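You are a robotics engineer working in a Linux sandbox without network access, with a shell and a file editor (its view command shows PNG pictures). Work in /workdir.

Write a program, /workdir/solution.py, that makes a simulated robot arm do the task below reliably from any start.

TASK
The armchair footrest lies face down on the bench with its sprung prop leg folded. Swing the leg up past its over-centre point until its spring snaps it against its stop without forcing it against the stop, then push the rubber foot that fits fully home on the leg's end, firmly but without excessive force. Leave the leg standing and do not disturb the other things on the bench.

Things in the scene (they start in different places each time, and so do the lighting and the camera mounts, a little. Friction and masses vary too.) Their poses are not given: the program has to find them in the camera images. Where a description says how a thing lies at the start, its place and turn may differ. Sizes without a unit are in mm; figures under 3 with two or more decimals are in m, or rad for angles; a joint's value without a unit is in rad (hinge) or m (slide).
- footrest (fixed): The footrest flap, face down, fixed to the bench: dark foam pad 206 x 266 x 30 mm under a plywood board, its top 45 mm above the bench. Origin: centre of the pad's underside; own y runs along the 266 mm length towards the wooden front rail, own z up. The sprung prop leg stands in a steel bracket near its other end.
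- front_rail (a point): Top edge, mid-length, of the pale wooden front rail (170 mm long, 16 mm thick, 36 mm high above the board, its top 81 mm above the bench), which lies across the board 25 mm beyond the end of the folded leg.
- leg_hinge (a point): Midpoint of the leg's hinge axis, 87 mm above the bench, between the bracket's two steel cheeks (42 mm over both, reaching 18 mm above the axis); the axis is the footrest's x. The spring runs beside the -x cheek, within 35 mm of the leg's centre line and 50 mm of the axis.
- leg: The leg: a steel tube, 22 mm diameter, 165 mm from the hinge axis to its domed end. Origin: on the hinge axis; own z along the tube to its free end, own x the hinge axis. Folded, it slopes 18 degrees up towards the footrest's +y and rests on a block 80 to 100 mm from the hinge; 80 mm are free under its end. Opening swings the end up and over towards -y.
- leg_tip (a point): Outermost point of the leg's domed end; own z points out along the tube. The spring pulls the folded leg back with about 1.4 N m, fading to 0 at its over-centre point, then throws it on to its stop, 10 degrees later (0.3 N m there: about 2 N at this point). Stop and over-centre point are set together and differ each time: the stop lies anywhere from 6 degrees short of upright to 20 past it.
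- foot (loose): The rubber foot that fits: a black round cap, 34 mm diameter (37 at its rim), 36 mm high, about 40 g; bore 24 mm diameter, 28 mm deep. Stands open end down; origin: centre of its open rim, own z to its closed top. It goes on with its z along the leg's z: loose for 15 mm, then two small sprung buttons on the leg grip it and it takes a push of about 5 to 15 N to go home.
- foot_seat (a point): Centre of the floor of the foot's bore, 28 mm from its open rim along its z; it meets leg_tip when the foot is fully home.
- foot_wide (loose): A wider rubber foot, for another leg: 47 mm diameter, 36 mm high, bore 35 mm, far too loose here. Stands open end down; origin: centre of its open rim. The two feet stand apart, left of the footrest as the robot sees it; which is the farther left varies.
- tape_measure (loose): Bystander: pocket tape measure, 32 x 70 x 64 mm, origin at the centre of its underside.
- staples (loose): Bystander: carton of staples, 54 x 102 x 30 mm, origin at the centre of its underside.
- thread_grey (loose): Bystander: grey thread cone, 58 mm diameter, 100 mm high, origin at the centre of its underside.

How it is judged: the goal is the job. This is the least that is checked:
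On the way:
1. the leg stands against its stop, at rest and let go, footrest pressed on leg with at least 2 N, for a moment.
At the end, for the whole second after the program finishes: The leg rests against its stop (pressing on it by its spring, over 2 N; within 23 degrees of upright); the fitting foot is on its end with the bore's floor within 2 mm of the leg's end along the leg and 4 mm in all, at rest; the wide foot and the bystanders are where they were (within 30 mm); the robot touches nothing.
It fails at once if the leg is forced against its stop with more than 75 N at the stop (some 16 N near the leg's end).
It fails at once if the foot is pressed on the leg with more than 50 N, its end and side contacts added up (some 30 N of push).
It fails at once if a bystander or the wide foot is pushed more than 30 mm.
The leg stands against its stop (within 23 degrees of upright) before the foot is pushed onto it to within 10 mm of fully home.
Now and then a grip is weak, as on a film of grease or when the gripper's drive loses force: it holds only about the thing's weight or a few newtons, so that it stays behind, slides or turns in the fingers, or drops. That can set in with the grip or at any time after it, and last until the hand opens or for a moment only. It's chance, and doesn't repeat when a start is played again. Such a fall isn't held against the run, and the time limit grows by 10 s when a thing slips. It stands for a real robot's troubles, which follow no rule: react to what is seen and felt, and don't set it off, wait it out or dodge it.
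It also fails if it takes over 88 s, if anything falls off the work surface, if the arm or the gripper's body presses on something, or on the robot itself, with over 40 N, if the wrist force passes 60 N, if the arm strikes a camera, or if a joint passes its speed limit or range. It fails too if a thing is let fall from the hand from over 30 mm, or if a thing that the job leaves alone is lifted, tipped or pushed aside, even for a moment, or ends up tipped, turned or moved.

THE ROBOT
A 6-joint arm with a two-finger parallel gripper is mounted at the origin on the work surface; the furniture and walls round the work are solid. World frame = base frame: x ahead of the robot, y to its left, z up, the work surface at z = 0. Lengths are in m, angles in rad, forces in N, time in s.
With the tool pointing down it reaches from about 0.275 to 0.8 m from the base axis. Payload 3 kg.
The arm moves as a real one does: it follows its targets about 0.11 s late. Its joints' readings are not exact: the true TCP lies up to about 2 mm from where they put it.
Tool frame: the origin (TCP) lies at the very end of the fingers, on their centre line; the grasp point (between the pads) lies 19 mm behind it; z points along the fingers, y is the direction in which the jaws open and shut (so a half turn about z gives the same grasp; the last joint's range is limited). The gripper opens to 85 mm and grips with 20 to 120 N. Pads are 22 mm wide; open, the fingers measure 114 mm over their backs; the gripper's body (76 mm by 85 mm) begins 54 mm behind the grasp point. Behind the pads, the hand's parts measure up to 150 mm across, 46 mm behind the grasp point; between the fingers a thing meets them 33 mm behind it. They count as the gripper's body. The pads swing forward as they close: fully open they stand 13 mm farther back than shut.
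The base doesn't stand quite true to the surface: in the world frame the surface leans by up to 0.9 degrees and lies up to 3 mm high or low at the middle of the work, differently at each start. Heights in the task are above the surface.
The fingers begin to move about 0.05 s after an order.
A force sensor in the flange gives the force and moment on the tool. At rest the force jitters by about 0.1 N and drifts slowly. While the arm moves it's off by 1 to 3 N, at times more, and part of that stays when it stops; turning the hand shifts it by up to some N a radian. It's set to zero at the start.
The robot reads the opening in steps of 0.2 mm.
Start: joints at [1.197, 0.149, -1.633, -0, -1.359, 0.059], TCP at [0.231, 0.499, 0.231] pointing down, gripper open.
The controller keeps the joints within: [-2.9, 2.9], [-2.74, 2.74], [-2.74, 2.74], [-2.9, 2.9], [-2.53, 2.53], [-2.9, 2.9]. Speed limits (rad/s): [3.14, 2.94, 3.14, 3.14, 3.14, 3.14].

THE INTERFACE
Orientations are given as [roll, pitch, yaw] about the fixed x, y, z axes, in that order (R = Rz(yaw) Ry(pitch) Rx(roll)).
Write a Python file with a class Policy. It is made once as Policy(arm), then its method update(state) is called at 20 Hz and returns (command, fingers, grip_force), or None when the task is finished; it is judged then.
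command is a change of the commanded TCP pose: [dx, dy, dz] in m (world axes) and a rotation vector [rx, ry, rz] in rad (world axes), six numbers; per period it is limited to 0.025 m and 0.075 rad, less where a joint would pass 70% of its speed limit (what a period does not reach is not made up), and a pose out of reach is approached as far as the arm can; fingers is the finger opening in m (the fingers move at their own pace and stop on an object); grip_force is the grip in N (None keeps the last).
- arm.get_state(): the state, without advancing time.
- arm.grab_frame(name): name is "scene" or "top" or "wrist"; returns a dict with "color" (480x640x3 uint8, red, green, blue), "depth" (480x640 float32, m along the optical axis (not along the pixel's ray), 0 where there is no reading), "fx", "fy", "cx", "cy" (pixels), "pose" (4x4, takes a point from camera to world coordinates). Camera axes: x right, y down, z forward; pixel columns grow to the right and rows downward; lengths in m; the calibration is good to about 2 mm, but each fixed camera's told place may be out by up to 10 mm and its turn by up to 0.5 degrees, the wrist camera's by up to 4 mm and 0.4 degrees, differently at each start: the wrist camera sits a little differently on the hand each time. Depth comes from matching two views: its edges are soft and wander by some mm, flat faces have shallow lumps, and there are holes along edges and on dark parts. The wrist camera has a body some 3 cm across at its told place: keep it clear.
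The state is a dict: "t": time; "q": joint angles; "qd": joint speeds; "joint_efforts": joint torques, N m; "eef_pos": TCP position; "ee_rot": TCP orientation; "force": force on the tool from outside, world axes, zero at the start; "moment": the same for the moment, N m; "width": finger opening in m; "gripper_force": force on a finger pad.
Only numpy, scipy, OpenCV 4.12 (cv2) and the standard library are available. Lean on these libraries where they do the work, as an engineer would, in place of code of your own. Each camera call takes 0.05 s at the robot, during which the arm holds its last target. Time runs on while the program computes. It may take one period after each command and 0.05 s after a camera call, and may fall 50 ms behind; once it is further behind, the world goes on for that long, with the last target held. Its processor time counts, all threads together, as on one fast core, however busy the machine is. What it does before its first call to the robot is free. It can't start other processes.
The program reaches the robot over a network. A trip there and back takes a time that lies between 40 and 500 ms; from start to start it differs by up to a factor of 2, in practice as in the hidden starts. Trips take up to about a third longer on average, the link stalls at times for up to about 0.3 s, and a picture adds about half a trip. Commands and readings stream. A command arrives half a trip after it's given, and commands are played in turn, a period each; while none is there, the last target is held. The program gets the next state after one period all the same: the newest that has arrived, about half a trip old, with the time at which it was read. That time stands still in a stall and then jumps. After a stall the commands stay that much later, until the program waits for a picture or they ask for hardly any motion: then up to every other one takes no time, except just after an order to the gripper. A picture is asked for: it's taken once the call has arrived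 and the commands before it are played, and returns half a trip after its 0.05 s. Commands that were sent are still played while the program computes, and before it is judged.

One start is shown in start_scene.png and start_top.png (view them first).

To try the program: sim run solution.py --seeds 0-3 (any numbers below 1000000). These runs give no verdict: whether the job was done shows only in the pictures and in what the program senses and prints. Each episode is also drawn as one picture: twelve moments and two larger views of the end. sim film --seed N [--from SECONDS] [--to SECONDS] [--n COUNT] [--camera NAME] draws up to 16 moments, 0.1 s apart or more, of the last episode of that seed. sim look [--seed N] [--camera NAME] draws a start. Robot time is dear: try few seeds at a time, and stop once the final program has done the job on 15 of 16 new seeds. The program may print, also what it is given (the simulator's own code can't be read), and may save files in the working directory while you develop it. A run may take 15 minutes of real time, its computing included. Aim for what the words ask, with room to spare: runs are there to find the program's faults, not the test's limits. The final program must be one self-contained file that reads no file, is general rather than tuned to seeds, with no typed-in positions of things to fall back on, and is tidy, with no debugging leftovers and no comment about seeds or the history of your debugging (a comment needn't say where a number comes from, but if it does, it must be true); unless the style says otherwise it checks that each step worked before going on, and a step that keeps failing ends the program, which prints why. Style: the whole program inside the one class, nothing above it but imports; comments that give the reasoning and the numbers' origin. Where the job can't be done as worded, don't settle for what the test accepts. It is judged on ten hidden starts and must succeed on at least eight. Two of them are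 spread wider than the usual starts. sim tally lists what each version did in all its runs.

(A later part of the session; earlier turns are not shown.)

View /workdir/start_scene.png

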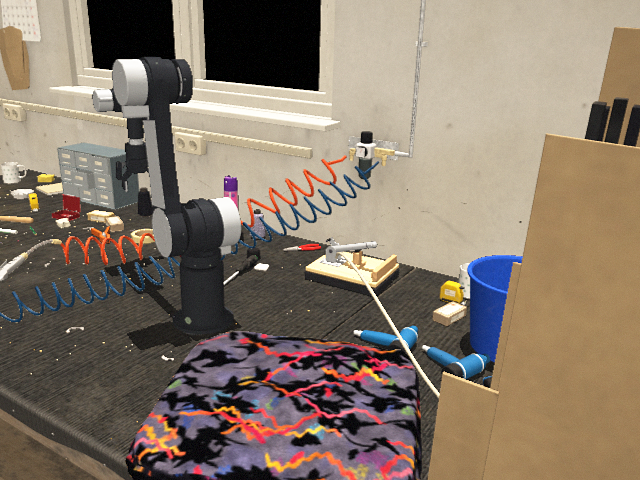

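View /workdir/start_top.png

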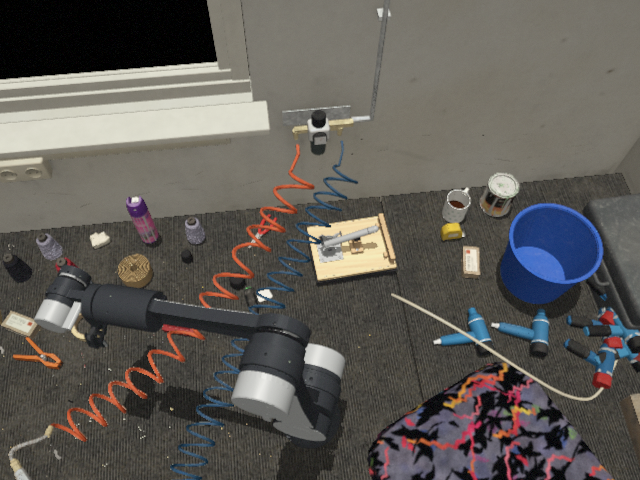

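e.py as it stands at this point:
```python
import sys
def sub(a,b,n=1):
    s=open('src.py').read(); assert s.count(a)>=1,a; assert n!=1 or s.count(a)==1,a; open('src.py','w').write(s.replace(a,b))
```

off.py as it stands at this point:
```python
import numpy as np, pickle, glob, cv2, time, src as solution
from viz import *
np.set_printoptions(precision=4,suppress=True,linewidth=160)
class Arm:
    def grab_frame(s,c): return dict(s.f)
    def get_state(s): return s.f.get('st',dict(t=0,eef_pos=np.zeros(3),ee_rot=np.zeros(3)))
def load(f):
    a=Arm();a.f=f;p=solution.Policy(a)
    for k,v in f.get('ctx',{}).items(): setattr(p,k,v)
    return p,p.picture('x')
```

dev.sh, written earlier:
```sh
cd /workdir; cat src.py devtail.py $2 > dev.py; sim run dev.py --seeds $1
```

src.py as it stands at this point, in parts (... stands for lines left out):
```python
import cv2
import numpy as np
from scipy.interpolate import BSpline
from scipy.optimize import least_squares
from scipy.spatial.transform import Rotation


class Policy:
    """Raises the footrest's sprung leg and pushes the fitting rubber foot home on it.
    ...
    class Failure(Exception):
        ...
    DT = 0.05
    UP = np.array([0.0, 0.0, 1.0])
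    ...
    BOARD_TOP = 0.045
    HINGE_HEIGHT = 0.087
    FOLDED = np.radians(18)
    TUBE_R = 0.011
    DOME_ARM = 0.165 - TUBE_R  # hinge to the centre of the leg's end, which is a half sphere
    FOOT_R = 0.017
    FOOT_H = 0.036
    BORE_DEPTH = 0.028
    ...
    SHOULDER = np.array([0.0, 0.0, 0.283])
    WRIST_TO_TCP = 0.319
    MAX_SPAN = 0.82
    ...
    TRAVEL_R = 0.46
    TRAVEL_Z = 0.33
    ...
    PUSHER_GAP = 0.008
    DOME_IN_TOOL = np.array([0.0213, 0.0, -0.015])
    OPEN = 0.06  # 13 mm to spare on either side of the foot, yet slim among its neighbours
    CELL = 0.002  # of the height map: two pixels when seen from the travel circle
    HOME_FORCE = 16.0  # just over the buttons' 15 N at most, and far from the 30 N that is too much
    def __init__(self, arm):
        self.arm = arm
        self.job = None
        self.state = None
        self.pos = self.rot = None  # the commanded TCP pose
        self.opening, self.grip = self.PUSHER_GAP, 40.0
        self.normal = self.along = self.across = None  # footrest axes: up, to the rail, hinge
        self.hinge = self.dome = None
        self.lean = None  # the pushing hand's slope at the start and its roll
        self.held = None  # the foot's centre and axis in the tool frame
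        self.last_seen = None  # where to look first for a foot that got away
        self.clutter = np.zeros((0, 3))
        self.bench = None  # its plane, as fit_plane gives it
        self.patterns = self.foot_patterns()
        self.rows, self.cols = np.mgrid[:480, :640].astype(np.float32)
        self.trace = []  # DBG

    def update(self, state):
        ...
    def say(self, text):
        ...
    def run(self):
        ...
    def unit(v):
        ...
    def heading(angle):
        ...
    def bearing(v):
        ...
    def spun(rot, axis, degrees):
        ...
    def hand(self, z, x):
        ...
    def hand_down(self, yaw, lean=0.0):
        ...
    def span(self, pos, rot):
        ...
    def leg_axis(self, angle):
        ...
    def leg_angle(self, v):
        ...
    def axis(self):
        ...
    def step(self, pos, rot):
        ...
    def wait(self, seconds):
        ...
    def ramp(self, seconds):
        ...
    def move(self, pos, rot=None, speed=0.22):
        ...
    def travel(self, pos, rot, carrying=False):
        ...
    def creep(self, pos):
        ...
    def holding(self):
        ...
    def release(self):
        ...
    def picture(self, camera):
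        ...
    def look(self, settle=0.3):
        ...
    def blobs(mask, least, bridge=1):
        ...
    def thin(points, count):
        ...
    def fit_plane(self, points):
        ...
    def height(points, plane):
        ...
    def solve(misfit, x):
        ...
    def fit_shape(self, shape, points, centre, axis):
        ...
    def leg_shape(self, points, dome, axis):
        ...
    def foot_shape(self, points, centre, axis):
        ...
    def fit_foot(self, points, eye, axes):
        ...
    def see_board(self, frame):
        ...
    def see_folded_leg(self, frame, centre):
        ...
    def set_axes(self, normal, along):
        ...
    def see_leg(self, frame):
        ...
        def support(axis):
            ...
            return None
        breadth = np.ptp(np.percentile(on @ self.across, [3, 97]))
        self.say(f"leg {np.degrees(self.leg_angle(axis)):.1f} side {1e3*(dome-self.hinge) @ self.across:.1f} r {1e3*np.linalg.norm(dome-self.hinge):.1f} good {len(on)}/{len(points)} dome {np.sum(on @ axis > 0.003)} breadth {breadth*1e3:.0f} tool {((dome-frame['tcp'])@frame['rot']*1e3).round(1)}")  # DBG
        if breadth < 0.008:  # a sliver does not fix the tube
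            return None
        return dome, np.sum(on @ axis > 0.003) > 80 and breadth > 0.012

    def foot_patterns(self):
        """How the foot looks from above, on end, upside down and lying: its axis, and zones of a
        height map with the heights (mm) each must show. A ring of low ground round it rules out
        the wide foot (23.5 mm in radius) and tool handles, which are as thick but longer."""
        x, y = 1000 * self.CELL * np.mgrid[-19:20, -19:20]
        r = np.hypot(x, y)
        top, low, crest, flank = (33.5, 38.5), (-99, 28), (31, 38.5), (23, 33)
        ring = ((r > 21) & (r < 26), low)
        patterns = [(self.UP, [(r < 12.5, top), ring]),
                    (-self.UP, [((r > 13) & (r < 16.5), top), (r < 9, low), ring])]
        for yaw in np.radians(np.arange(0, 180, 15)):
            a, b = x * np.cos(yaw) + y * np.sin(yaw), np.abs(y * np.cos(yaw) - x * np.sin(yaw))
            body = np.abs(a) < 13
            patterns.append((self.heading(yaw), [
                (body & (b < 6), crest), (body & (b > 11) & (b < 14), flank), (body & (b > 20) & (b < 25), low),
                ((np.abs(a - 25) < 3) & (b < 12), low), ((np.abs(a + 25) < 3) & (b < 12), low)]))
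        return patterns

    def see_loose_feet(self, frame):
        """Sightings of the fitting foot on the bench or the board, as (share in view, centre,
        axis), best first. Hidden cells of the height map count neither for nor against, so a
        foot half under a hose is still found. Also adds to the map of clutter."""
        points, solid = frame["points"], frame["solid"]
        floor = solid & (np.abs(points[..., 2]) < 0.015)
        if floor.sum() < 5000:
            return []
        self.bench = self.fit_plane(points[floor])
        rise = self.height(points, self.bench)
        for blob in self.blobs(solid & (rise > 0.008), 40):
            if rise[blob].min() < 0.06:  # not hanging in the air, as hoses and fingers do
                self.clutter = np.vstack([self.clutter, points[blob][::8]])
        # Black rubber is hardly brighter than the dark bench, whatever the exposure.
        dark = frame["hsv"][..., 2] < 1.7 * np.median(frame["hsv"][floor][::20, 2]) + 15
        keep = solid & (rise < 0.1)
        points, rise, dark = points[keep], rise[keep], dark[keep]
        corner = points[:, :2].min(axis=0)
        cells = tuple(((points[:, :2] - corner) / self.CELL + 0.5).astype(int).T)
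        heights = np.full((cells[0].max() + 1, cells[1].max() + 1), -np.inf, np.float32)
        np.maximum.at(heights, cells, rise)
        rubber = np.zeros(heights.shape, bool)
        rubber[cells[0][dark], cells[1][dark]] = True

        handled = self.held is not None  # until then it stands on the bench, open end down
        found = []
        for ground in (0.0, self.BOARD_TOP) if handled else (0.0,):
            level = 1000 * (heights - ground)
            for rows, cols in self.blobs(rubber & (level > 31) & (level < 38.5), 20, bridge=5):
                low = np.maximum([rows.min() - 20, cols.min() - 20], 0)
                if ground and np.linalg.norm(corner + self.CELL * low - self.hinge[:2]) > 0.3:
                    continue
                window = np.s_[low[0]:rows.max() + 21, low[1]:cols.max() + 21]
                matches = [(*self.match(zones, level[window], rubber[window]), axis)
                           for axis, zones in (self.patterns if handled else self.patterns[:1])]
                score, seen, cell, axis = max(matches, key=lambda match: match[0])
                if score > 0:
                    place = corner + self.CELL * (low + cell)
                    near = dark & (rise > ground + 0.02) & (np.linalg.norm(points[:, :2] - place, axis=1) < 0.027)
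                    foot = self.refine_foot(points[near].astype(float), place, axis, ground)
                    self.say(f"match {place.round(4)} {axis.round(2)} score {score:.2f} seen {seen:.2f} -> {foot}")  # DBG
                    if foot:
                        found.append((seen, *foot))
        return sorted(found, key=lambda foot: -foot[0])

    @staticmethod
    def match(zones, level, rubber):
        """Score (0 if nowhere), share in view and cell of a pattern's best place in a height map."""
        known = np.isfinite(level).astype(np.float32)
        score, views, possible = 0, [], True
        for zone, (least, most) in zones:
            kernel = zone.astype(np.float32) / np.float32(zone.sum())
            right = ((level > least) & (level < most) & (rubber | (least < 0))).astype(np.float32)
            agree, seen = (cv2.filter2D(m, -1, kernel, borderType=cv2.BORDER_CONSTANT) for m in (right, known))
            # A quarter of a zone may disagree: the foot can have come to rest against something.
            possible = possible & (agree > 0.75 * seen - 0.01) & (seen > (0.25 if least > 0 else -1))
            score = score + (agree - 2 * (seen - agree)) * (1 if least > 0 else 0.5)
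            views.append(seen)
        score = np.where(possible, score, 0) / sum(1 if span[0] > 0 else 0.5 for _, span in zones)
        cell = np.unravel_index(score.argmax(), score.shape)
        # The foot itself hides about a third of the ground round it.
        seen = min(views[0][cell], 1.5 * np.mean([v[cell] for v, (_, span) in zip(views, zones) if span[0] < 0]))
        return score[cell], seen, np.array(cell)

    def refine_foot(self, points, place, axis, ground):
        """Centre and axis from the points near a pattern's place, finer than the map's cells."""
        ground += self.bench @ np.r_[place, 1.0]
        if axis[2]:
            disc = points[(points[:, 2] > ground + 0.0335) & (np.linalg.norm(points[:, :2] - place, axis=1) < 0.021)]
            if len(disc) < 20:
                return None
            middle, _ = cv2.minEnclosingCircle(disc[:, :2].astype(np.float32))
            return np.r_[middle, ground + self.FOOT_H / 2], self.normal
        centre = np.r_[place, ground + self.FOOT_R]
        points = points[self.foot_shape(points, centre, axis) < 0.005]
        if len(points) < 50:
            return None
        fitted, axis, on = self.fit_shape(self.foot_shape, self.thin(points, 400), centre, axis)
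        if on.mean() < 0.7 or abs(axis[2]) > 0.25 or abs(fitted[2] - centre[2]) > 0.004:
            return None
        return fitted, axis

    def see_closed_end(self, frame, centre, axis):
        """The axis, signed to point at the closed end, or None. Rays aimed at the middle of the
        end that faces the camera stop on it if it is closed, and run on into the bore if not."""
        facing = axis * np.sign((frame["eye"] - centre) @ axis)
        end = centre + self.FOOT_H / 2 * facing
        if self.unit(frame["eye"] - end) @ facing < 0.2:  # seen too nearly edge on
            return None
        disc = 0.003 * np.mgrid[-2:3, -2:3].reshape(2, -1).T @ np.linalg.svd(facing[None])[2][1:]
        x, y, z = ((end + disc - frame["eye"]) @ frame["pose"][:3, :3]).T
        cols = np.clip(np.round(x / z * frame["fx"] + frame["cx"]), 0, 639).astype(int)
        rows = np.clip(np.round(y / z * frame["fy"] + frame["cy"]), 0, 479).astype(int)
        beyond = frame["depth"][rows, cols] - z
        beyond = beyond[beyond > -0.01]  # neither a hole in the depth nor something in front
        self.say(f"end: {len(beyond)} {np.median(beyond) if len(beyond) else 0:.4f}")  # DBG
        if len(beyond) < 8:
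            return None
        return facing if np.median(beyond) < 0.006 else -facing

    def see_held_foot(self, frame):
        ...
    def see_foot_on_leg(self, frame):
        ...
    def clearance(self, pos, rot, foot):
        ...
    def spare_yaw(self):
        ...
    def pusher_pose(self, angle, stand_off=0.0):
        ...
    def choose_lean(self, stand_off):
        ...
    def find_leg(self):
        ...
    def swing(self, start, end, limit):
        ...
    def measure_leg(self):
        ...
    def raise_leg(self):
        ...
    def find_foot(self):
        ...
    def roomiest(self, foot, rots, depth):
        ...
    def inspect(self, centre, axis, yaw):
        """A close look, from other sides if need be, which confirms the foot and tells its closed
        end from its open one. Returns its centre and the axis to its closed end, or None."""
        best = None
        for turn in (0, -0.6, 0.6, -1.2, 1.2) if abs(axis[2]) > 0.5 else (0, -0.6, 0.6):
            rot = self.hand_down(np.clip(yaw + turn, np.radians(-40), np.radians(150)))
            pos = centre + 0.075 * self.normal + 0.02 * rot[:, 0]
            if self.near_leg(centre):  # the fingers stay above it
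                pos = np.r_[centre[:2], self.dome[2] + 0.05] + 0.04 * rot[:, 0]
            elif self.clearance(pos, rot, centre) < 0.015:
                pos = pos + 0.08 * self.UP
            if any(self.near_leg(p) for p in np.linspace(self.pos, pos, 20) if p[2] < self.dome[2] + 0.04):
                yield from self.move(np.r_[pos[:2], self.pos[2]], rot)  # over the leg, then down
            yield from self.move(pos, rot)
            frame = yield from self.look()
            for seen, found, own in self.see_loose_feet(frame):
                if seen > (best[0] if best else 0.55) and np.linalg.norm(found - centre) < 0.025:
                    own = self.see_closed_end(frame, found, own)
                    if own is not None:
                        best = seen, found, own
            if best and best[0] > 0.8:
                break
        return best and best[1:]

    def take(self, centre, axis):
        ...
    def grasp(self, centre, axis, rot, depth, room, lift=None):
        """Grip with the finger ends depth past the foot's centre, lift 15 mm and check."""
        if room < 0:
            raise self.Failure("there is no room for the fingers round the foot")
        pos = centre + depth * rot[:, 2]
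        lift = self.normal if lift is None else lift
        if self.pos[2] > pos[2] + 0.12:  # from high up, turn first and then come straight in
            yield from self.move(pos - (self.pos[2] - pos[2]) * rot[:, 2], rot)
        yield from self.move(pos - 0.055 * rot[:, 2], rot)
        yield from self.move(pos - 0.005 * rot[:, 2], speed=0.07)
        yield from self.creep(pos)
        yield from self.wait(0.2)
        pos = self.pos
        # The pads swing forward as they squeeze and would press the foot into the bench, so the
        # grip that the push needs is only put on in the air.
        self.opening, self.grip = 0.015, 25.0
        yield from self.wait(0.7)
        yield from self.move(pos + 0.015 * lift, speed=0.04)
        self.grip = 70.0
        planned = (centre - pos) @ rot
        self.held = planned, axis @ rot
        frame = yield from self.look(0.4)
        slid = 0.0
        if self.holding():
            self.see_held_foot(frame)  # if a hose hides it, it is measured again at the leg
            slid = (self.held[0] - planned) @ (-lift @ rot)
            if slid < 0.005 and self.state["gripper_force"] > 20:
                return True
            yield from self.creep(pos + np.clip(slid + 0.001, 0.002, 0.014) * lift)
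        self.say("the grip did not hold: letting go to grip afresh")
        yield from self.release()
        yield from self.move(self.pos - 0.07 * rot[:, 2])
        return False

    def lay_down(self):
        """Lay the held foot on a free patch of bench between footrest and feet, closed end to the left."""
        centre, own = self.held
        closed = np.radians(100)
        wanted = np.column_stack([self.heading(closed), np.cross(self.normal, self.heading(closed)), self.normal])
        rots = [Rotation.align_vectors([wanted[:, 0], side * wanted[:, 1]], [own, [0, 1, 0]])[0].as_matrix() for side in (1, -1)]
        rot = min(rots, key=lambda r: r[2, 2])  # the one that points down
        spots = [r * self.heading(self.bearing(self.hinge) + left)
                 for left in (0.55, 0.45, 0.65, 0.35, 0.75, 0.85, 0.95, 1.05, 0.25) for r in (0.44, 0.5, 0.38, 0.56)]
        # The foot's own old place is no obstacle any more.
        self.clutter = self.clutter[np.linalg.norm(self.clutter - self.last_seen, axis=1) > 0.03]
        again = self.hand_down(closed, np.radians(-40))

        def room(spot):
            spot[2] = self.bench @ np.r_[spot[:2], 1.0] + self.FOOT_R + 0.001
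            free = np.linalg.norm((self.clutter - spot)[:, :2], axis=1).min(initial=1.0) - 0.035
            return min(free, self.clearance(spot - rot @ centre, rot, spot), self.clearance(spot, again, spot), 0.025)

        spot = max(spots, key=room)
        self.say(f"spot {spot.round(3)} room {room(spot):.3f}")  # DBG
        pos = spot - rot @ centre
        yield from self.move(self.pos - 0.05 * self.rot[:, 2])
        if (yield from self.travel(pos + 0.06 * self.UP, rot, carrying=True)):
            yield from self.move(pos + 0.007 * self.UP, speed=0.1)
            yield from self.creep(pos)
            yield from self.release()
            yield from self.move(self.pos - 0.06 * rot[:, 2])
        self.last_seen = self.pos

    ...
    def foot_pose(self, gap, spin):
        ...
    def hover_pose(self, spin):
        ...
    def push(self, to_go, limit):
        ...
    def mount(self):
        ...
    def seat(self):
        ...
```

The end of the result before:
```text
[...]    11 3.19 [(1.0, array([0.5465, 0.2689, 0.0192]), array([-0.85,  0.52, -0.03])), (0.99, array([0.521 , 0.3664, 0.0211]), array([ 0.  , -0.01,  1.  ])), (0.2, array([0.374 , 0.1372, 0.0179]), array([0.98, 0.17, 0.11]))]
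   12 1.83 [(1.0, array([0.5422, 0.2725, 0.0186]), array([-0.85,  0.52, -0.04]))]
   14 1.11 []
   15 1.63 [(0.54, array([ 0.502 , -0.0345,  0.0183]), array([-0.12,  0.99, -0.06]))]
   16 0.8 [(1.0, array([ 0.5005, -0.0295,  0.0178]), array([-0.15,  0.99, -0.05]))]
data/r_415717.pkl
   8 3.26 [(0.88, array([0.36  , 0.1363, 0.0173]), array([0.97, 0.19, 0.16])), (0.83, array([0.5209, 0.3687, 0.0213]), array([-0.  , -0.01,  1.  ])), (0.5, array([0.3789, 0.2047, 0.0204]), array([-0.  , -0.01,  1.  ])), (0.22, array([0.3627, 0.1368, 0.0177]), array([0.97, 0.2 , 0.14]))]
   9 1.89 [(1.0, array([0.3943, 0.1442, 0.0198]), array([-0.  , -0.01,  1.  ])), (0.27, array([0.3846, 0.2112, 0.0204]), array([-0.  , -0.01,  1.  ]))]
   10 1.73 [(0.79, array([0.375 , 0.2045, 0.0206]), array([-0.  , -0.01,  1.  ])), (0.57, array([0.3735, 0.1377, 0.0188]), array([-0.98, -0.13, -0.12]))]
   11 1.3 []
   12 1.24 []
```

```bash
cd /workdir; python3 - <<'E'
from e import sub
s=open('src.py').read()
def between(a,b): i=s.index(a); return s[i:s.index(b,i)]
sub(between('    def foot_patterns(','    def see_loose_feet('),'''    def foot_patterns(self):
        """How the foot looks from above, on end, upside down and lying: its axis, and zones of a
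        29 x 29 cell height map with the band of heights that each must show."""
        x, y = 1000 * self.CELL * np.mgrid[-14:15, -14:15].reshape(2, -1)
        r = np.hypot(x, y)
        ring = ((r > 20) & (r < 26), "low")
        patterns = [(self.UP, [(r < 12.5, "top"), ring]),
                    (-self.UP, [((r > 13) & (r < 16.5), "top"), (r < 9, "low"), ring])]
        for yaw in np.radians(np.arange(0, 180, 15)):
            a, b = x * np.cos(yaw) + y * np.sin(yaw), np.abs(y * np.cos(yaw) - x * np.sin(yaw))
            body, ends = np.abs(a) < 13, b < 12
            patterns.append((self.heading(yaw), [
                (body & (b < 6), "crest"), (body & (b > 11) & (b < 14), "flank"), (body & (b > 20) & (b < 25), "low"),
                (ends & (np.abs(a - 24) < 3), "low"), (ends & (np.abs(a + 24) < 3), "low")]))
        return patterns

    def match(self, patterns, level, rubber, cells):
        """Share in view, cell and axis of the pattern that best fits a height map (mm) at one of
        the cells, or None. Hidden cells count neither for nor against."""
        # The flat top is 36 mm up; a lying foot's crest 34 to 36, and 12 mm aside some 6 lower.
        bands = {"known": level > -99, "low": (level > -99) & (level < 28), "top": rubber & (np.abs(level - 36) < 1.8),
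                 "crest": rubber & (np.abs(level - 35) < 3.5), "flank": rubber & (np.abs(level - 28) < 5)}
        patches = {name: sliding_window_view(np.pad(band, 14), (29, 29))[cells].reshape(-1, 29 * 29)
                   for name, band in bands.items()}
        best = 0, None
        for axis, zones in patterns:
            own = np.array([name != "low" for _, name in zones])
            agree = np.array([patches[name][:, zone].mean(axis=1) for zone, name in zones])
            seen = np.array([patches["known"][:, zone].mean(axis=1) for zone, _ in zones])
            # A quarter of a zone may disagree: the foot can have come to rest against something.
            possible = (agree >= 0.75 * seen).all(axis=0) & (seen[own] > 0.25).all(axis=0)
            score = possible * np.average(agree - 2 * (seen - agree), axis=0, weights=1 + own)
            i = score.argmax()
            if score[i] > best[0]:
                # The foot itself hides up to half of the ground round it.
                best = score[i], (min(seen[0, i], 2 * seen[~own, i].mean()), np.array(cells)[:, i], axis)
        return best[1]

''')
sub(between('        handled = self.held is not None','    def see_closed_end('),'''        handled = self.held is not None  # until then it stands on the bench, open end down
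        found = []
        for ground in (0.0, self.BOARD_TOP) if handled else (0.0,):
            level = 1000 * (heights - ground)
            # Where its centre may be: in the midst of rubber at about the height of its top.
            high = (rubber & (np.abs(level - 35) < 3.5)).astype(np.float32)
            for rows, cols in self.blobs(cv2.blur(high, (19, 19)) > 0.12, 10):
                place = corner + self.CELL * np.array([rows.mean(), cols.mean()])
                if len(rows) > 2500 or (ground and np.linalg.norm(place - self.hinge[:2]) > 0.25):
                    continue  # the wall, or a board's height where there is no board
                hit = self.match(self.patterns if handled else self.patterns[:1], level, rubber, (rows, cols))
                if hit:
                    seen, cell, axis = hit
                    place = corner + self.CELL * cell
                    near = dark & (rise > ground + 0.02) & (np.linalg.norm(points[:, :2] - place, axis=1) < 0.028)
                    foot = self.refine_foot(points[near].astype(float), place, axis, ground)
                    self.say(f"match {place.round(4)} {axis.round(2)} seen {seen:.2f} -> {foot and (round(foot[0],2), foot[1].round(4), self.was_taken(foot[1]))}")  # DBG
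                    if foot and not self.was_taken(foot[1]):
                        found.append((min(seen, foot[0]), *foot[1:]))
        return sorted(found, key=lambda foot: -foot[0])

    def refine_foot(self, points, place, axis, ground):
        """How well the points near a pattern's place bear it out (0 to 1), the centre and the axis."""
        ground += self.bench @ np.r_[place, 1.0]
        if axis[2]:
            disc = points[points[:, 2] > ground + 0.0345, :2].astype(np.float32)
            if len(disc) < 20:
                return None
            middle, radius = cv2.minEnclosingCircle(disc)
            # Within 1.5 mm of the top, the radius is 16 mm (18.5 at the rim); the wide foot's is 22.
            if radius > (0.018 if axis[2] > 0 else 0.020):
                return None
            filled = cv2.contourArea(cv2.convexHull(disc / 0.015)) / np.pi
            return min(filled, 1.0), np.r_[middle, ground + self.FOOT_H / 2], self.normal
        centre = np.r_[place, ground + self.FOOT_R]
        points = points[self.foot_shape(points, centre, axis) < 0.005]
        if len(points) < 50:
            return None
        fitted, axis, on = self.fit_shape(self.foot_shape, self.thin(points, 400), centre, axis)
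        if on.mean() < 0.75 or abs(axis[2]) > 0.2 or abs(fitted[2] - centre[2]) > 0.004:
            return None
        return on.mean(), fitted, axis

    def was_taken(self, centre):
        """Whether something else stood there before the foot was first picked up. A tool's dark
        handle, cut up by hoses in the picture, can look much like a lying foot."""
        offsets = self.fixtures - centre
        return np.sum((np.linalg.norm(offsets[:, :2], axis=1) < 0.012) & (offsets[:, 2] > 0)) > 3

''')
sub("        self.bench = None","        self.fixtures = np.zeros((0, 3))  # the clutter at the first pick, less the foot\n        self.bench = None")
sub("from scipy.interpolate","from numpy.lib.stride_tricks import sliding_window_view\nfrom scipy.interpolate")
sub('''        self.opening = opening
        pos = centre''','''        if self.held is None:
            self.fixtures = self.clutter[np.linalg.norm(self.clutter - centre, axis=1) > 0.032]
        self.opening = opening
        pos = centre''')
sub('''        # The foot's own old place is no obstacle any more.
        self.clutter = self.clutter[np.linalg.norm(self.clutter - self.last_seen, axis=1) > 0.03]
''','')
sub('''            if slid < 0.005 and self.state["gripper_force"] > 20:
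''','''            if slid < 0.005 and self.state["gripper_force"] > 20:
                self.clutter = self.clutter[np.linalg.norm(self.clutter - centre, axis=1) > 0.032]
''')
E
cat > t8.py <<'E'
from off import *
import os
for n in sorted(glob.glob('data/r_*'),key=os.path.getmtime)[3:]:
    fr=pickle.load(open(n,'rb'))[0];print(n);fx=None;cl=np.zeros((0,3))
    for i,g in enumerate(fr):
        if g['cam']!='wrist' or abs(g['st']['width']-.06)>.003 or g['ctx'].get('dome') is None or np.linalg.norm(g['tcp']-g['ctx']['dome'])<.07: continue
        p,f=load(g);p.say=lambda t:None
        if p.held is not None: p.fixtures=cl[np.linalg.norm(cl-c0,axis=1)>.032]
        t=time.time();r=p.see_loose_feet(f);print('  ',i,p.held is not None,round(time.time()-t,2),[(round(float(a),2),b.round(4),c.round(1)) for a,b,c in r])
        if p.held is None:
            cl=np.vstack([cl,p.clutter])
            if r:c0=r[0][1]
E
python3 t8.py
```

```text
data/r_376766.pkl
   8 False 0.16 [(0.86, array([0.4896, 0.347 , 0.0157]), array([0., 0., 1.]))]
   9 False 0.14 [(0.9, array([0.4926, 0.3467, 0.0162]), array([0., 0., 1.]))]
data/r_416166.pkl
   5 False 0.14 [(0.79, array([0.4598, 0.2081, 0.018 ]), array([-0., -0.,  1.]))]
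   6 False 0.14 [(0.86, array([0.4614, 0.2075, 0.018 ]), array([-0., -0.,  1.]))]
data/r_417425.pkl
   5 False 0.14 [(0.8, array([0.4116, 0.2817, 0.017 ]), array([-0., -0.,  1.]))]
   6 False 0.1 [(0.86, array([0.4135, 0.2827, 0.0167]), array([-0., -0.,  1.]))]
data/r_407441.pkl
   7 False 0.06 [(0.73, array([0.4623, 0.2917, 0.0257]), array([-0., -0.,  1.]))]
   8 False 0.09 [(0.86, array([0.4631, 0.2918, 0.0248]), array([-0., -0.,  1.]))]
data/r_391364.pkl
   11 False 0.07 [(0.85, array([0.4293, 0.3509, 0.024 ]), array([ 0., -0.,  1.]))]
   12 False 0.07 [(0.91, array([0.4286, 0.3476, 0.0241]), array([ 0., -0.,  1.]))]
data/r_408526.pkl
   10 False 0.07 [(0.86, array([0.5098, 0.3085, 0.0172]), array([ 0., -0.,  1.]))]
   11 False 0.08 [(0.91, array([0.5102, 0.3083, 0.0169]), array([ 0., -0.,  1.]))]
data/r_398398.pkl
   9 False 0.13 [(0.86, array([0.4326, 0.3851, 0.0168]), array([ 0., -0.,  1.]))]
   10 False 0.13 [(0.9, array([0.4335, 0.3823, 0.016 ]), array([ 0., -0.,  1.]))]
data/r_385343.pkl
   8 False 0.13 [(0.76, array([0.4606, 0.1766, 0.0187]), array([ 0., -0.,  1.]))]
   9 False 0.12 [(0.9, array([0.462 , 0.1765, 0.0186]), array([ 0., -0.,  1.]))]
data/r_428225.pkl
   6 False 0.13 [(0.85, array([0.489 , 0.147 , 0.0121]), array([-0.,  0.,  1.]))]
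   7 False 0.15 [(0.87, array([0.4897, 0.1479, 0.0118]), array([-0.,  0.,  1.])), (0.18, array([0.4525, 0.2984, 0.0106]), array([-0.,  0.,  1.]))]
data/r_431864.pkl
   7 False 0.12 [(0.84, array([0.5961, 0.2526, 0.019 ]), array([-0.,  0.,  1.]))]
   8 False 0.11 [(0.89, array([0.5987, 0.2538, 0.0195]), array([-0.,  0.,  1.]))]
   10 True 0.15 []
   12 True 0.15 [(0.94, array([ 0.4413, -0.2993,  0.0658]), array([ 1. , -0.2,  0.1]))]
data/r_377432.pkl
   5 False 0.14 [(0.83, array([0.5134, 0.2834, 0.0206]), array([ 0., -0.,  1.]))]
   6 False 0.14 [(0.88, array([0.513 , 0.2813, 0.02  ]), array([ 0., -0.,  1.]))]
   8 True 0.15 []
   9 True 0.09 []
   10 True 0.19 [(0.81, array([0.5465, 0.2681, 0.0195]), array([-0.9,  0.5, -0. ]))]
   11 True 0.32 [(0.83, array([0.5465, 0.2689, 0.0192]), array([-0.9,  0.5, -0. ]))]
   12 True 0.24 [(0.93, array([0.5422, 0.2725, 0.0186]), array([-0.9,  0.5, -0. ]))]
   14 True 0.11 []
   15 True 0.2 []
   16 True 0.17 [(0.94, array([ 0.5005, -0.0295,  0.0178]), array([-0.2,  1. , -0. ]))]
data/r_415717.pkl
   8 False 0.15 [(0.34, array([0.378 , 0.2036, 0.0204]), array([-0., -0.,  1.]))]
   9 False 0.09 []
   10 False 0.13 [(0.66, array([0.3757, 0.2058, 0.0206]), array([-0., -0.,  1.]))]
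   11 False 0.08 []
   12 False 0.1 []
```

```bash
cd /workdir; python3 - <<'E'
from e import sub
sub("best[0] if best else 0.55","best[0] if best else 0.65")
sub('''            if any(self.near_leg(p) for p in np.linspace(self.pos, pos, 20) if p[2] < self.dome[2] + 0.04):
                yield from self.move(np.r_[pos[:2], self.pos[2]], rot)  # over the leg, then down
''','''            # Across first and then down, if the straight way is long or passes low by the leg.
            low = [p for p in np.linspace(self.pos, pos, 20) if p[2] < self.dome[2] + 0.04]
            if any(map(self.near_leg, low)):
                yield from self.move(np.r_[pos[:2], self.pos[2]], rot)
            elif np.linalg.norm((pos - self.pos)[:2]) > 0.2:
                yield from self.move(np.r_[pos[:2] + 0.1 * self.unit((self.pos - pos)[:2]), self.pos[2]], rot)
''')
E
for a in "push 15" "late 14" "early 16" "mid 12"; do set -- $a; sed "s/@MODE@/$1/" inj.py > i.py; sh dev.sh $2 i.py | grep -v "blob\|drawn\|\] leg \|beyond\|board \|> None"; done
```

```text
seed 15: ran (57.43 s, 0.2 s of it while the program computed)
  peaks (forces smoothed over 0.04 s; joint_speed as a share of its limit): {'wrist_N': 18.46, 'joint_speed': 0.37}
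  printed:
    [  5.4 s] hinge [ 0.4979 -0.219   0.0839] centre [ 0.485 -0.284  0.045] yaw 74.5 top 74.4 lean (58, 18)
    [ 15.5 s] the leg stands at 99 degrees
    [ 18.3 s] match [0.3758 0.2016] [0. 0. 1.] seen 1.00 -> (0.74, array([0.3763, 0.203 , 0.0206]), np.False_)
    [ 18.3 s] room [0.019 0.02  0.009 0.02  0.012 0.006 0.02  0.004 0.014 0.003 0.003 0.003
     0.003 0.003 0.003 0.003 0.003 0.003]
    [ 20.0 s] match [0.3784 0.2046] [0. 0. 1.] seen 1.00 -> (0.88, array([0.377 , 0.2037, 0.0202]), np.False_)
    [ 20.0 s] end: 25 -0.0001
    [ 20.0 s] room [0.017 0.02  0.007 0.02  0.002 0.001 0.02  0.001 0.012 0.003 0.003 0.003
     0.003 0.003 0.003 0.003 0.003 0.003]
    [ 23.9 s] held [-2.4 -3.6 -4.7] tilt 8.6 -0.5 share 0.91 n 6186 w 31.2 gf 69
    [ 27.9 s] held [-1.9 -2.6 -5.4] tilt 8.4 0.7 share 0.93 n 6465 w 31.2 gf 69
    INJECT 31.0583 [ 0.50805019 -0.19242788  0.24739214]
    [ 36.3 s] push left -1.6 peak 17.6 buttons 1.2 along -1.7 0.7 across -0.5 3.2 took 6.9 gfmin 0
    [ 36.9 s] held [ 11.1  -2.7 -14.5] tilt 41.0 -0.2 share 0.91 n 7062 w 32.0 gf 70
    [ 38.8 s] on leg: short 9.7 along -16.1 across -0.1 tilt 31.3 share 0.90 n 3902
    [ 38.8 s] the foot hangs askew on the leg: taking it off again
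    [ 42.5 s] held [-0.4 -2.2 -1.1] tilt 41.2 -2.6 share 0.84 n 6127 w 31.1 gf 69
    [ 44.6 s] held [-0. -2. -2.] tilt 40.6 -2.7 share 0.88 n 5671 w 31.1 gf 69
    [ 52.8 s] push left -1.6 peak 17.9 buttons 2.3 along -2.6 0.4 across -4.7 4.7 took 6.8 gfmin 69
    [ 53.5 s] held [-0.2 -2.5 -1.9] tilt 40.6 -3.0 share 0.92 n 5646 w 30.9 gf 71
    [ 56.1 s] on leg: short -0.8 along 1.6 across -0.1 tilt 3.0 share 0.88 n 3014
    [ 56.1 s] done: the leg stands and the foot is home
    saved /workdir/data/r_415717.pkl qmin [-1.05 -0.48 -2.22 -0.04 -1.57 -2.45] qmax [ 1.22  0.47 -1.51  0.67 -0.79  0.08] weak [22.6]
1 run
seed 14: ran (53.07 s, 0.49 s of it while the program computed)
  peaks (forces smoothed over 0.04 s; joint_speed as a share of its limit): {'wrist_N': 17.26, 'joint_speed': 0.41}
  printed:
    [  5.1 s] hinge [ 0.4546 -0.1148  0.0876] centre [ 0.471 -0.179  0.045] yaw 102.1 top 102.4 lean (58, 18)
    [ 15.8 s] the leg stands at 101 degrees
    [ 18.4 s] match [0.5299 0.2889] [0. 0. 1.] seen 1.00 -> (0.83, array([0.532 , 0.2889, 0.015 ]), np.False_)
    [ 18.4 s] room [-0.001 -0.009  0.011 -0.012  0.015  0.02  -0.01   0.02  -0.    -0.001
     -0.009  0.003 -0.012  0.003  0.003 -0.01   0.003 -0.   ]
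    [ 20.3 s] match [0.5329 0.2849] [0. 0. 1.] seen 1.00 -> (0.88, array([0.5319, 0.2866, 0.0156]), np.False_)
    [ 20.3 s] end: 25 0.0000
    [ 20.3 s] room [ 0.001 -0.009  0.011 -0.011  0.016  0.02  -0.011  0.02  -0.001  0.001
     -0.009  0.003 -0.011  0.003  0.003 -0.011  0.003 -0.001]
    [ 24.4 s] held [-1.5  1.9 -4.6] tilt 10.3 -0.6 share 0.92 n 6616 w 31.6 gf 69
    INJECT 27.3167 [ 0.44652861 -0.07994426  0.32188337]
    [ 27.9 s] the foot has dropped
    [ 29.6 s] on leg: short 8.2 along -9.1 across 7.5 tilt 23.4 share 0.88 n 3657
    [ 29.6 s] the foot hangs askew on the leg: taking it off again
    [ 33.3 s] held [-1.2  0.4 -2.2] tilt 27.0 -12.5 share 0.88 n 5736 w 32.5 gf 67
    [ 34.9 s] held [-0.4  0.8 -2.7] tilt 26.6 -12.1 share 0.92 n 5662 w 32.5 gf 67
    [ 36.0 s] held [-1.6  1.1 -2.5] tilt 26.9 -12.8 share 0.90 n 5632 w 32.5 gf 67
    [ 37.5 s] held [-1.6  0.4 -2.7] tilt 26.3 -12.0 share 0.89 n 5662 w 32.5 gf 67
    [ 39.6 s] held [-1.3  0.4 -2.4] tilt 26.6 -12.5 share 0.91 n 5534 w 32.5 gf 67
    [ 41.0 s] held [-1.6  0.4 -2.7] tilt 25.8 -12.2 share 0.90 n 5666 w 32.5 gf 67
    [ 49.0 s] push left -0.6 peak 17.3 buttons 2.6 along -2.9 1.0 across -0.1 4.7 took 6.5 gfmin 67
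    [ 49.6 s] held [-1.   0.6 -2.5] tilt 25.9 -12.3 share 0.86 n 5834 w 32.5 gf 69
    [ 51.7 s] on leg: short -1.0 along -1.0 across -4.0 tilt 8.4 share 0.78 n 3175
    [ 51.7 s] done: the leg stands and the foot is home
    saved /workdir/data/r_429735.pkl qmin [-0.85 -0.44 -2.12 -0.05 -1.94 -2.63] qmax [ 1.22  0.49 -1.37  0.59 -0.7   0.16] weak [23.0]
1 run
seed 16: ran (83.71 s, 0.96 s of it while the program computed)
  peaks (forces smoothed over 0.04 s; joint_speed as a share of its limit): {'wrist_N': 16.68, 'joint_speed': 0.5}
  printed:
    [  5.7 s] hinge [ 0.5668 -0.2164  0.0911] centre [ 0.566 -0.302  0.045] yaw 84.4 top 85.6 lean (58, 18)
    [ 16.5 s] the leg stands at 101 degrees
    [ 19.6 s] match [0.559  0.2611] [0. 0. 1.] seen 1.00 -> (0.76, array([0.5578, 0.2621, 0.0198]), np.False_)
    [ 19.6 s] room [ 0.01   0.003  0.017 -0.002  0.02   0.02  -0.012  0.02  -0.019  0.003
      0.003  0.003 -0.002  0.003  0.003 -0.012  0.003 -0.019]
    [ 21.3 s] match [0.5604 0.2603] [0. 0. 1.] seen 1.00 -> (0.88, array([0.5591, 0.2611, 0.0196]), np.False_)
    [ 21.3 s] end: 25 -0.0000
    [ 21.3 s] room [ 0.011  0.003  0.017 -0.001  0.02   0.02  -0.011  0.019 -0.019  0.003
      0.003  0.003 -0.001  0.003  0.003 -0.011  0.003 -0.019]
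    [ 25.3 s] held [-1.8  0.1 -4.9] tilt 10.5 -0.2 share 0.90 n 6778 w 31.2 gf 69
    INJECT 26.2083 [0.54357498 0.25616849 0.10622134]
    [ 26.8 s] the foot has dropped
    [ 28.2 s] match [0.452  0.1354] [0.5  0.87 0.  ] seen 1.00 -> (np.float64(0.89), array([0.4513, 0.1348, 0.0196]), np.False_)
    [ 29.9 s] match [0.4514 0.1352] [0.5  0.87 0.  ] seen 1.00 -> (np.float64(0.93), array([0.4509, 0.1348, 0.0196]), np.False_)
    [ 29.9 s] end: 25 -0.0017
    [ 29.9 s] room [-0.007 -0.005]
    [ 29.9 s] the foot lies awkwardly: turning it
    [ 29.9 s] room [-0.009 -0.01  -0.008  0.002 -0.006 -0.006 -0.005  0.003]
    [ 35.5 s] held [-1.4  7.1 -8.5] tilt -155.3 -57.1 share 0.72 n 8680 w 33.9 gf 70
    [ 35.5 s] spot [ 0.437 -0.05   0.022] room 0.025
    [ 44.1 s] match [ 0.4376 -0.0485] [-0.26  0.97  0.  ] seen 0.59 -> (np.float64(0.93), array([ 0.4384, -0.0518,  0.0207]), np.False_)
    [ 45.4 s] match [ 0.4384 -0.048 ] [0. 1. 0.] seen 1.00 -> (np.float64(0.89), array([ 0.4376, -0.0523,  0.0207]), np.False_)
    [ 45.4 s] end: 24 -0.0031
    [ 45.4 s] room [0.02  0.003]
    [ 50.0 s] held [11.6  0.7  2.3] tilt 52.3 -0.1 share 0.92 n 6791 w 31.6 gf 2
    [ 50.3 s] the grip did not hold: letting go to grip afresh
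    [ 52.8 s] match [ 0.4396 -0.0549] [0. 1. 0.] seen 0.27 -> (np.float64(0.93), array([ 0.439 , -0.0512,  0.0207]), np.False_)
    [ 54.1 s] match [ 0.4398 -0.0486] [0. 1. 0.] seen 1.00 -> (np.float64(0.91), array([ 0.4383, -0.052 ,  0.0208]), np.False_)
    [ 54.1 s] match [0.3638 0.1374] [0.97 0.26 0.  ] seen 0.58 -> (np.float64(0.77), array([0.3663, 0.1366, 0.0186]), np.True_)
    [ 54.1 s] end: 25 -0.0036
    [ 54.1 s] room [0.02  0.003]
    [ 58.8 s] held [11.8  0.8  2.2] tilt 51.9 0.5 share 0.91 n 6755 w 31.4 gf 3
    [ 59.1 s] the grip did not hold: letting go to grip afresh
    [ 61.6 s] match [ 0.4424 -0.055 ] [0. 1. 0.] seen 0.23 -> (np.float64(0.94), array([ 0.4405, -0.0512,  0.0205]), np.False_)
    [ 62.9 s] match [ 0.4398 -0.052 ] [-0.26  0.97  0.  ] seen 1.00 -> (np.float64(0.91), array([ 0.4391, -0.0513,  0.0208]), np.False_)
    [ 62.9 s] match [0.3618 0.136 ] [0.97 0.26 0.  ] seen 0.60 -> (np.float64(0.76), array([0.3645, 0.1362, 0.0184]), np.True_)
    [ 62.9 s] end: 25 -0.0032
    [ 62.9 s] room [0.02  0.003]
    [ 67.6 s] held [ 1.2  0.8 -8.1] tilt 51.6 0.6 share 0.92 n 7259 w 31.6 gf 69
    [ 70.5 s] held [ 1.2  0.8 -8.2] tilt 51.3 1.4 share 0.94 n 4701 w 31.6 gf 69
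    [ 78.9 s] push left -1.7 peak 16.5 buttons 2.3 along -2.9 0.5 across -3.6 3.5 took 7.0 gfmin 69
    [ 79.5 s] held [ 1.2  0.5 -8.2] tilt 52.2 1.3 share 0.90 n 7158 w 31.6 gf 71
    [ 82.3 s] on leg: short -0.5 along -0.1 across 2.5 tilt 2.7 share 0.70 n 2501
    [ 82.3 s] done: the leg stands and the foot is home
    saved /workdir/data/r_418012.pkl qmin [-0.93 -0.45 -2.28 -0.89 -1.59 -2.41] qmax [ 1.22  0.66 -1.1   0.8  -0.75  0.84] weak [48.9, 49.4, 50.0, 57.9, 58.4, 59.0]
1 run
seed 12: ran (75.05 s, 0.32 s of it while the program computed)
  peaks (forces smoothed over 0.04 s; joint_speed as a share of its limit): {'wrist_N': 16.68, 'joint_speed': 0.41}
  printed:
    [  5.3 s] hinge [ 0.5022 -0.1736  0.0923] centre [ 0.495 -0.246  0.045] yaw 78.8 top 78.3 lean (58, 18)
    [ 14.5 s] the leg stands at 94 degrees
    [ 17.3 s] match [0.5941 0.2555] [0. 0. 1.] seen 1.00 -> (0.86, array([0.5953, 0.253 , 0.0189]), np.False_)
    [ 17.3 s] room [0.02  0.02  0.02  0.02  0.02  0.02  0.02  0.011 0.02  0.003 0.003 0.003
     0.003 0.003 0.003 0.003 0.003 0.003]
    [ 19.1 s] match [0.5971 0.2529] [0. 0. 1.] seen 1.00 -> (0.88, array([0.598 , 0.2544, 0.0193]), np.False_)
    [ 19.1 s] end: 25 0.0001
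    [ 19.1 s] room [0.02  0.02  0.02  0.02  0.02  0.019 0.02  0.01  0.02  0.003 0.003 0.003
     0.003 0.003 0.003 0.003 0.003 0.003]
    [ 23.0 s] held [-2.   0.6 -4.6] tilt 3.4 -0.3 share 0.89 n 7182 w 31.2 gf 69
    INJECT 24.85 [0.43916072 0.15175932 0.32627762]
    [ 25.5 s] the foot has dropped
    [ 27.6 s] on leg: short -9.9 along 0.7 across -8.4 tilt 11.0 share 0.80 n 660
    [ 30.0 s] on leg: short -10.7 along 7.6 across -3.1 tilt 8.1 share 0.74 n 1158
    [ 32.0 s] on leg: short -12.3 along 3.3 across -9.8 tilt 19.9 share 0.80 n 628
    [ 33.3 s] the foot is not on the leg
    [ 35.9 s] match [ 0.3402 -0.4978] [0.97 0.26 0.  ] seen 0.94 -> (np.float64(0.78), array([ 0.3411, -0.4974,  0.0206]), np.False_)
    [ 38.4 s] match [ 0.3411 -0.4979] [0.87 0.5  0.  ] seen 0.99 -> (np.float64(0.91), array([ 0.3415, -0.4984,  0.0211]), np.False_)
    [ 38.4 s] end: 22 -0.0024
    [ 38.4 s] room [-0.011 -0.011]
    [ 38.4 s] the foot lies awkwardly: turning it
    [ 38.4 s] room [-0.011 -0.01  -0.011  0.014 -0.009 -0.007 -0.01   0.003]
    [ 43.8 s] held [ 1.1  3.  -7.6] tilt -156.3 -57.3 share 0.67 n 7624 w 33.9 gf 70
    [ 43.8 s] spot [0.56  0.01  0.023] room 0.024
    [ 53.9 s] match [0.5601 0.0127] [0. 1. 0.] seen 1.00 -> (np.float64(0.92), array([0.56  , 0.0114, 0.0195]), np.False_)
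    [ 53.9 s] end: 20 -0.0042
    [ 53.9 s] room [0.015 0.003]
    [ 58.2 s] held [ 2.   0.7 -5.3] tilt 52.1 0.3 share 0.89 n 6917 w 31.4 gf 69
    [ 61.3 s] held [ 2.1  0.6 -5.4] tilt 51.2 0.3 share 0.92 n 6786 w 31.4 gf 69
    [ 69.9 s] push left -1.4 peak 16.4 buttons 3.7 along -0.8 2.1 across -2.2 3.9 took 7.2 gfmin 69
    [ 70.8 s] held [ 2.   0.8 -5.4] tilt 50.9 0.2 share 0.90 n 6909 w 31.4 gf 71
    [ 73.7 s] on leg: short -0.9 along 2.3 across 0.6 tilt 3.7 share 0.92 n 2011
    [ 73.7 s] done: the leg stands and the foot is home
    saved /workdir/data/r_431864.pkl qmin [-0.99 -0.48 -2.   -0.79 -1.58 -2.46] qmax [ 1.22  0.57 -1.43  0.91 -0.94  0.23] weak []
1 run
```

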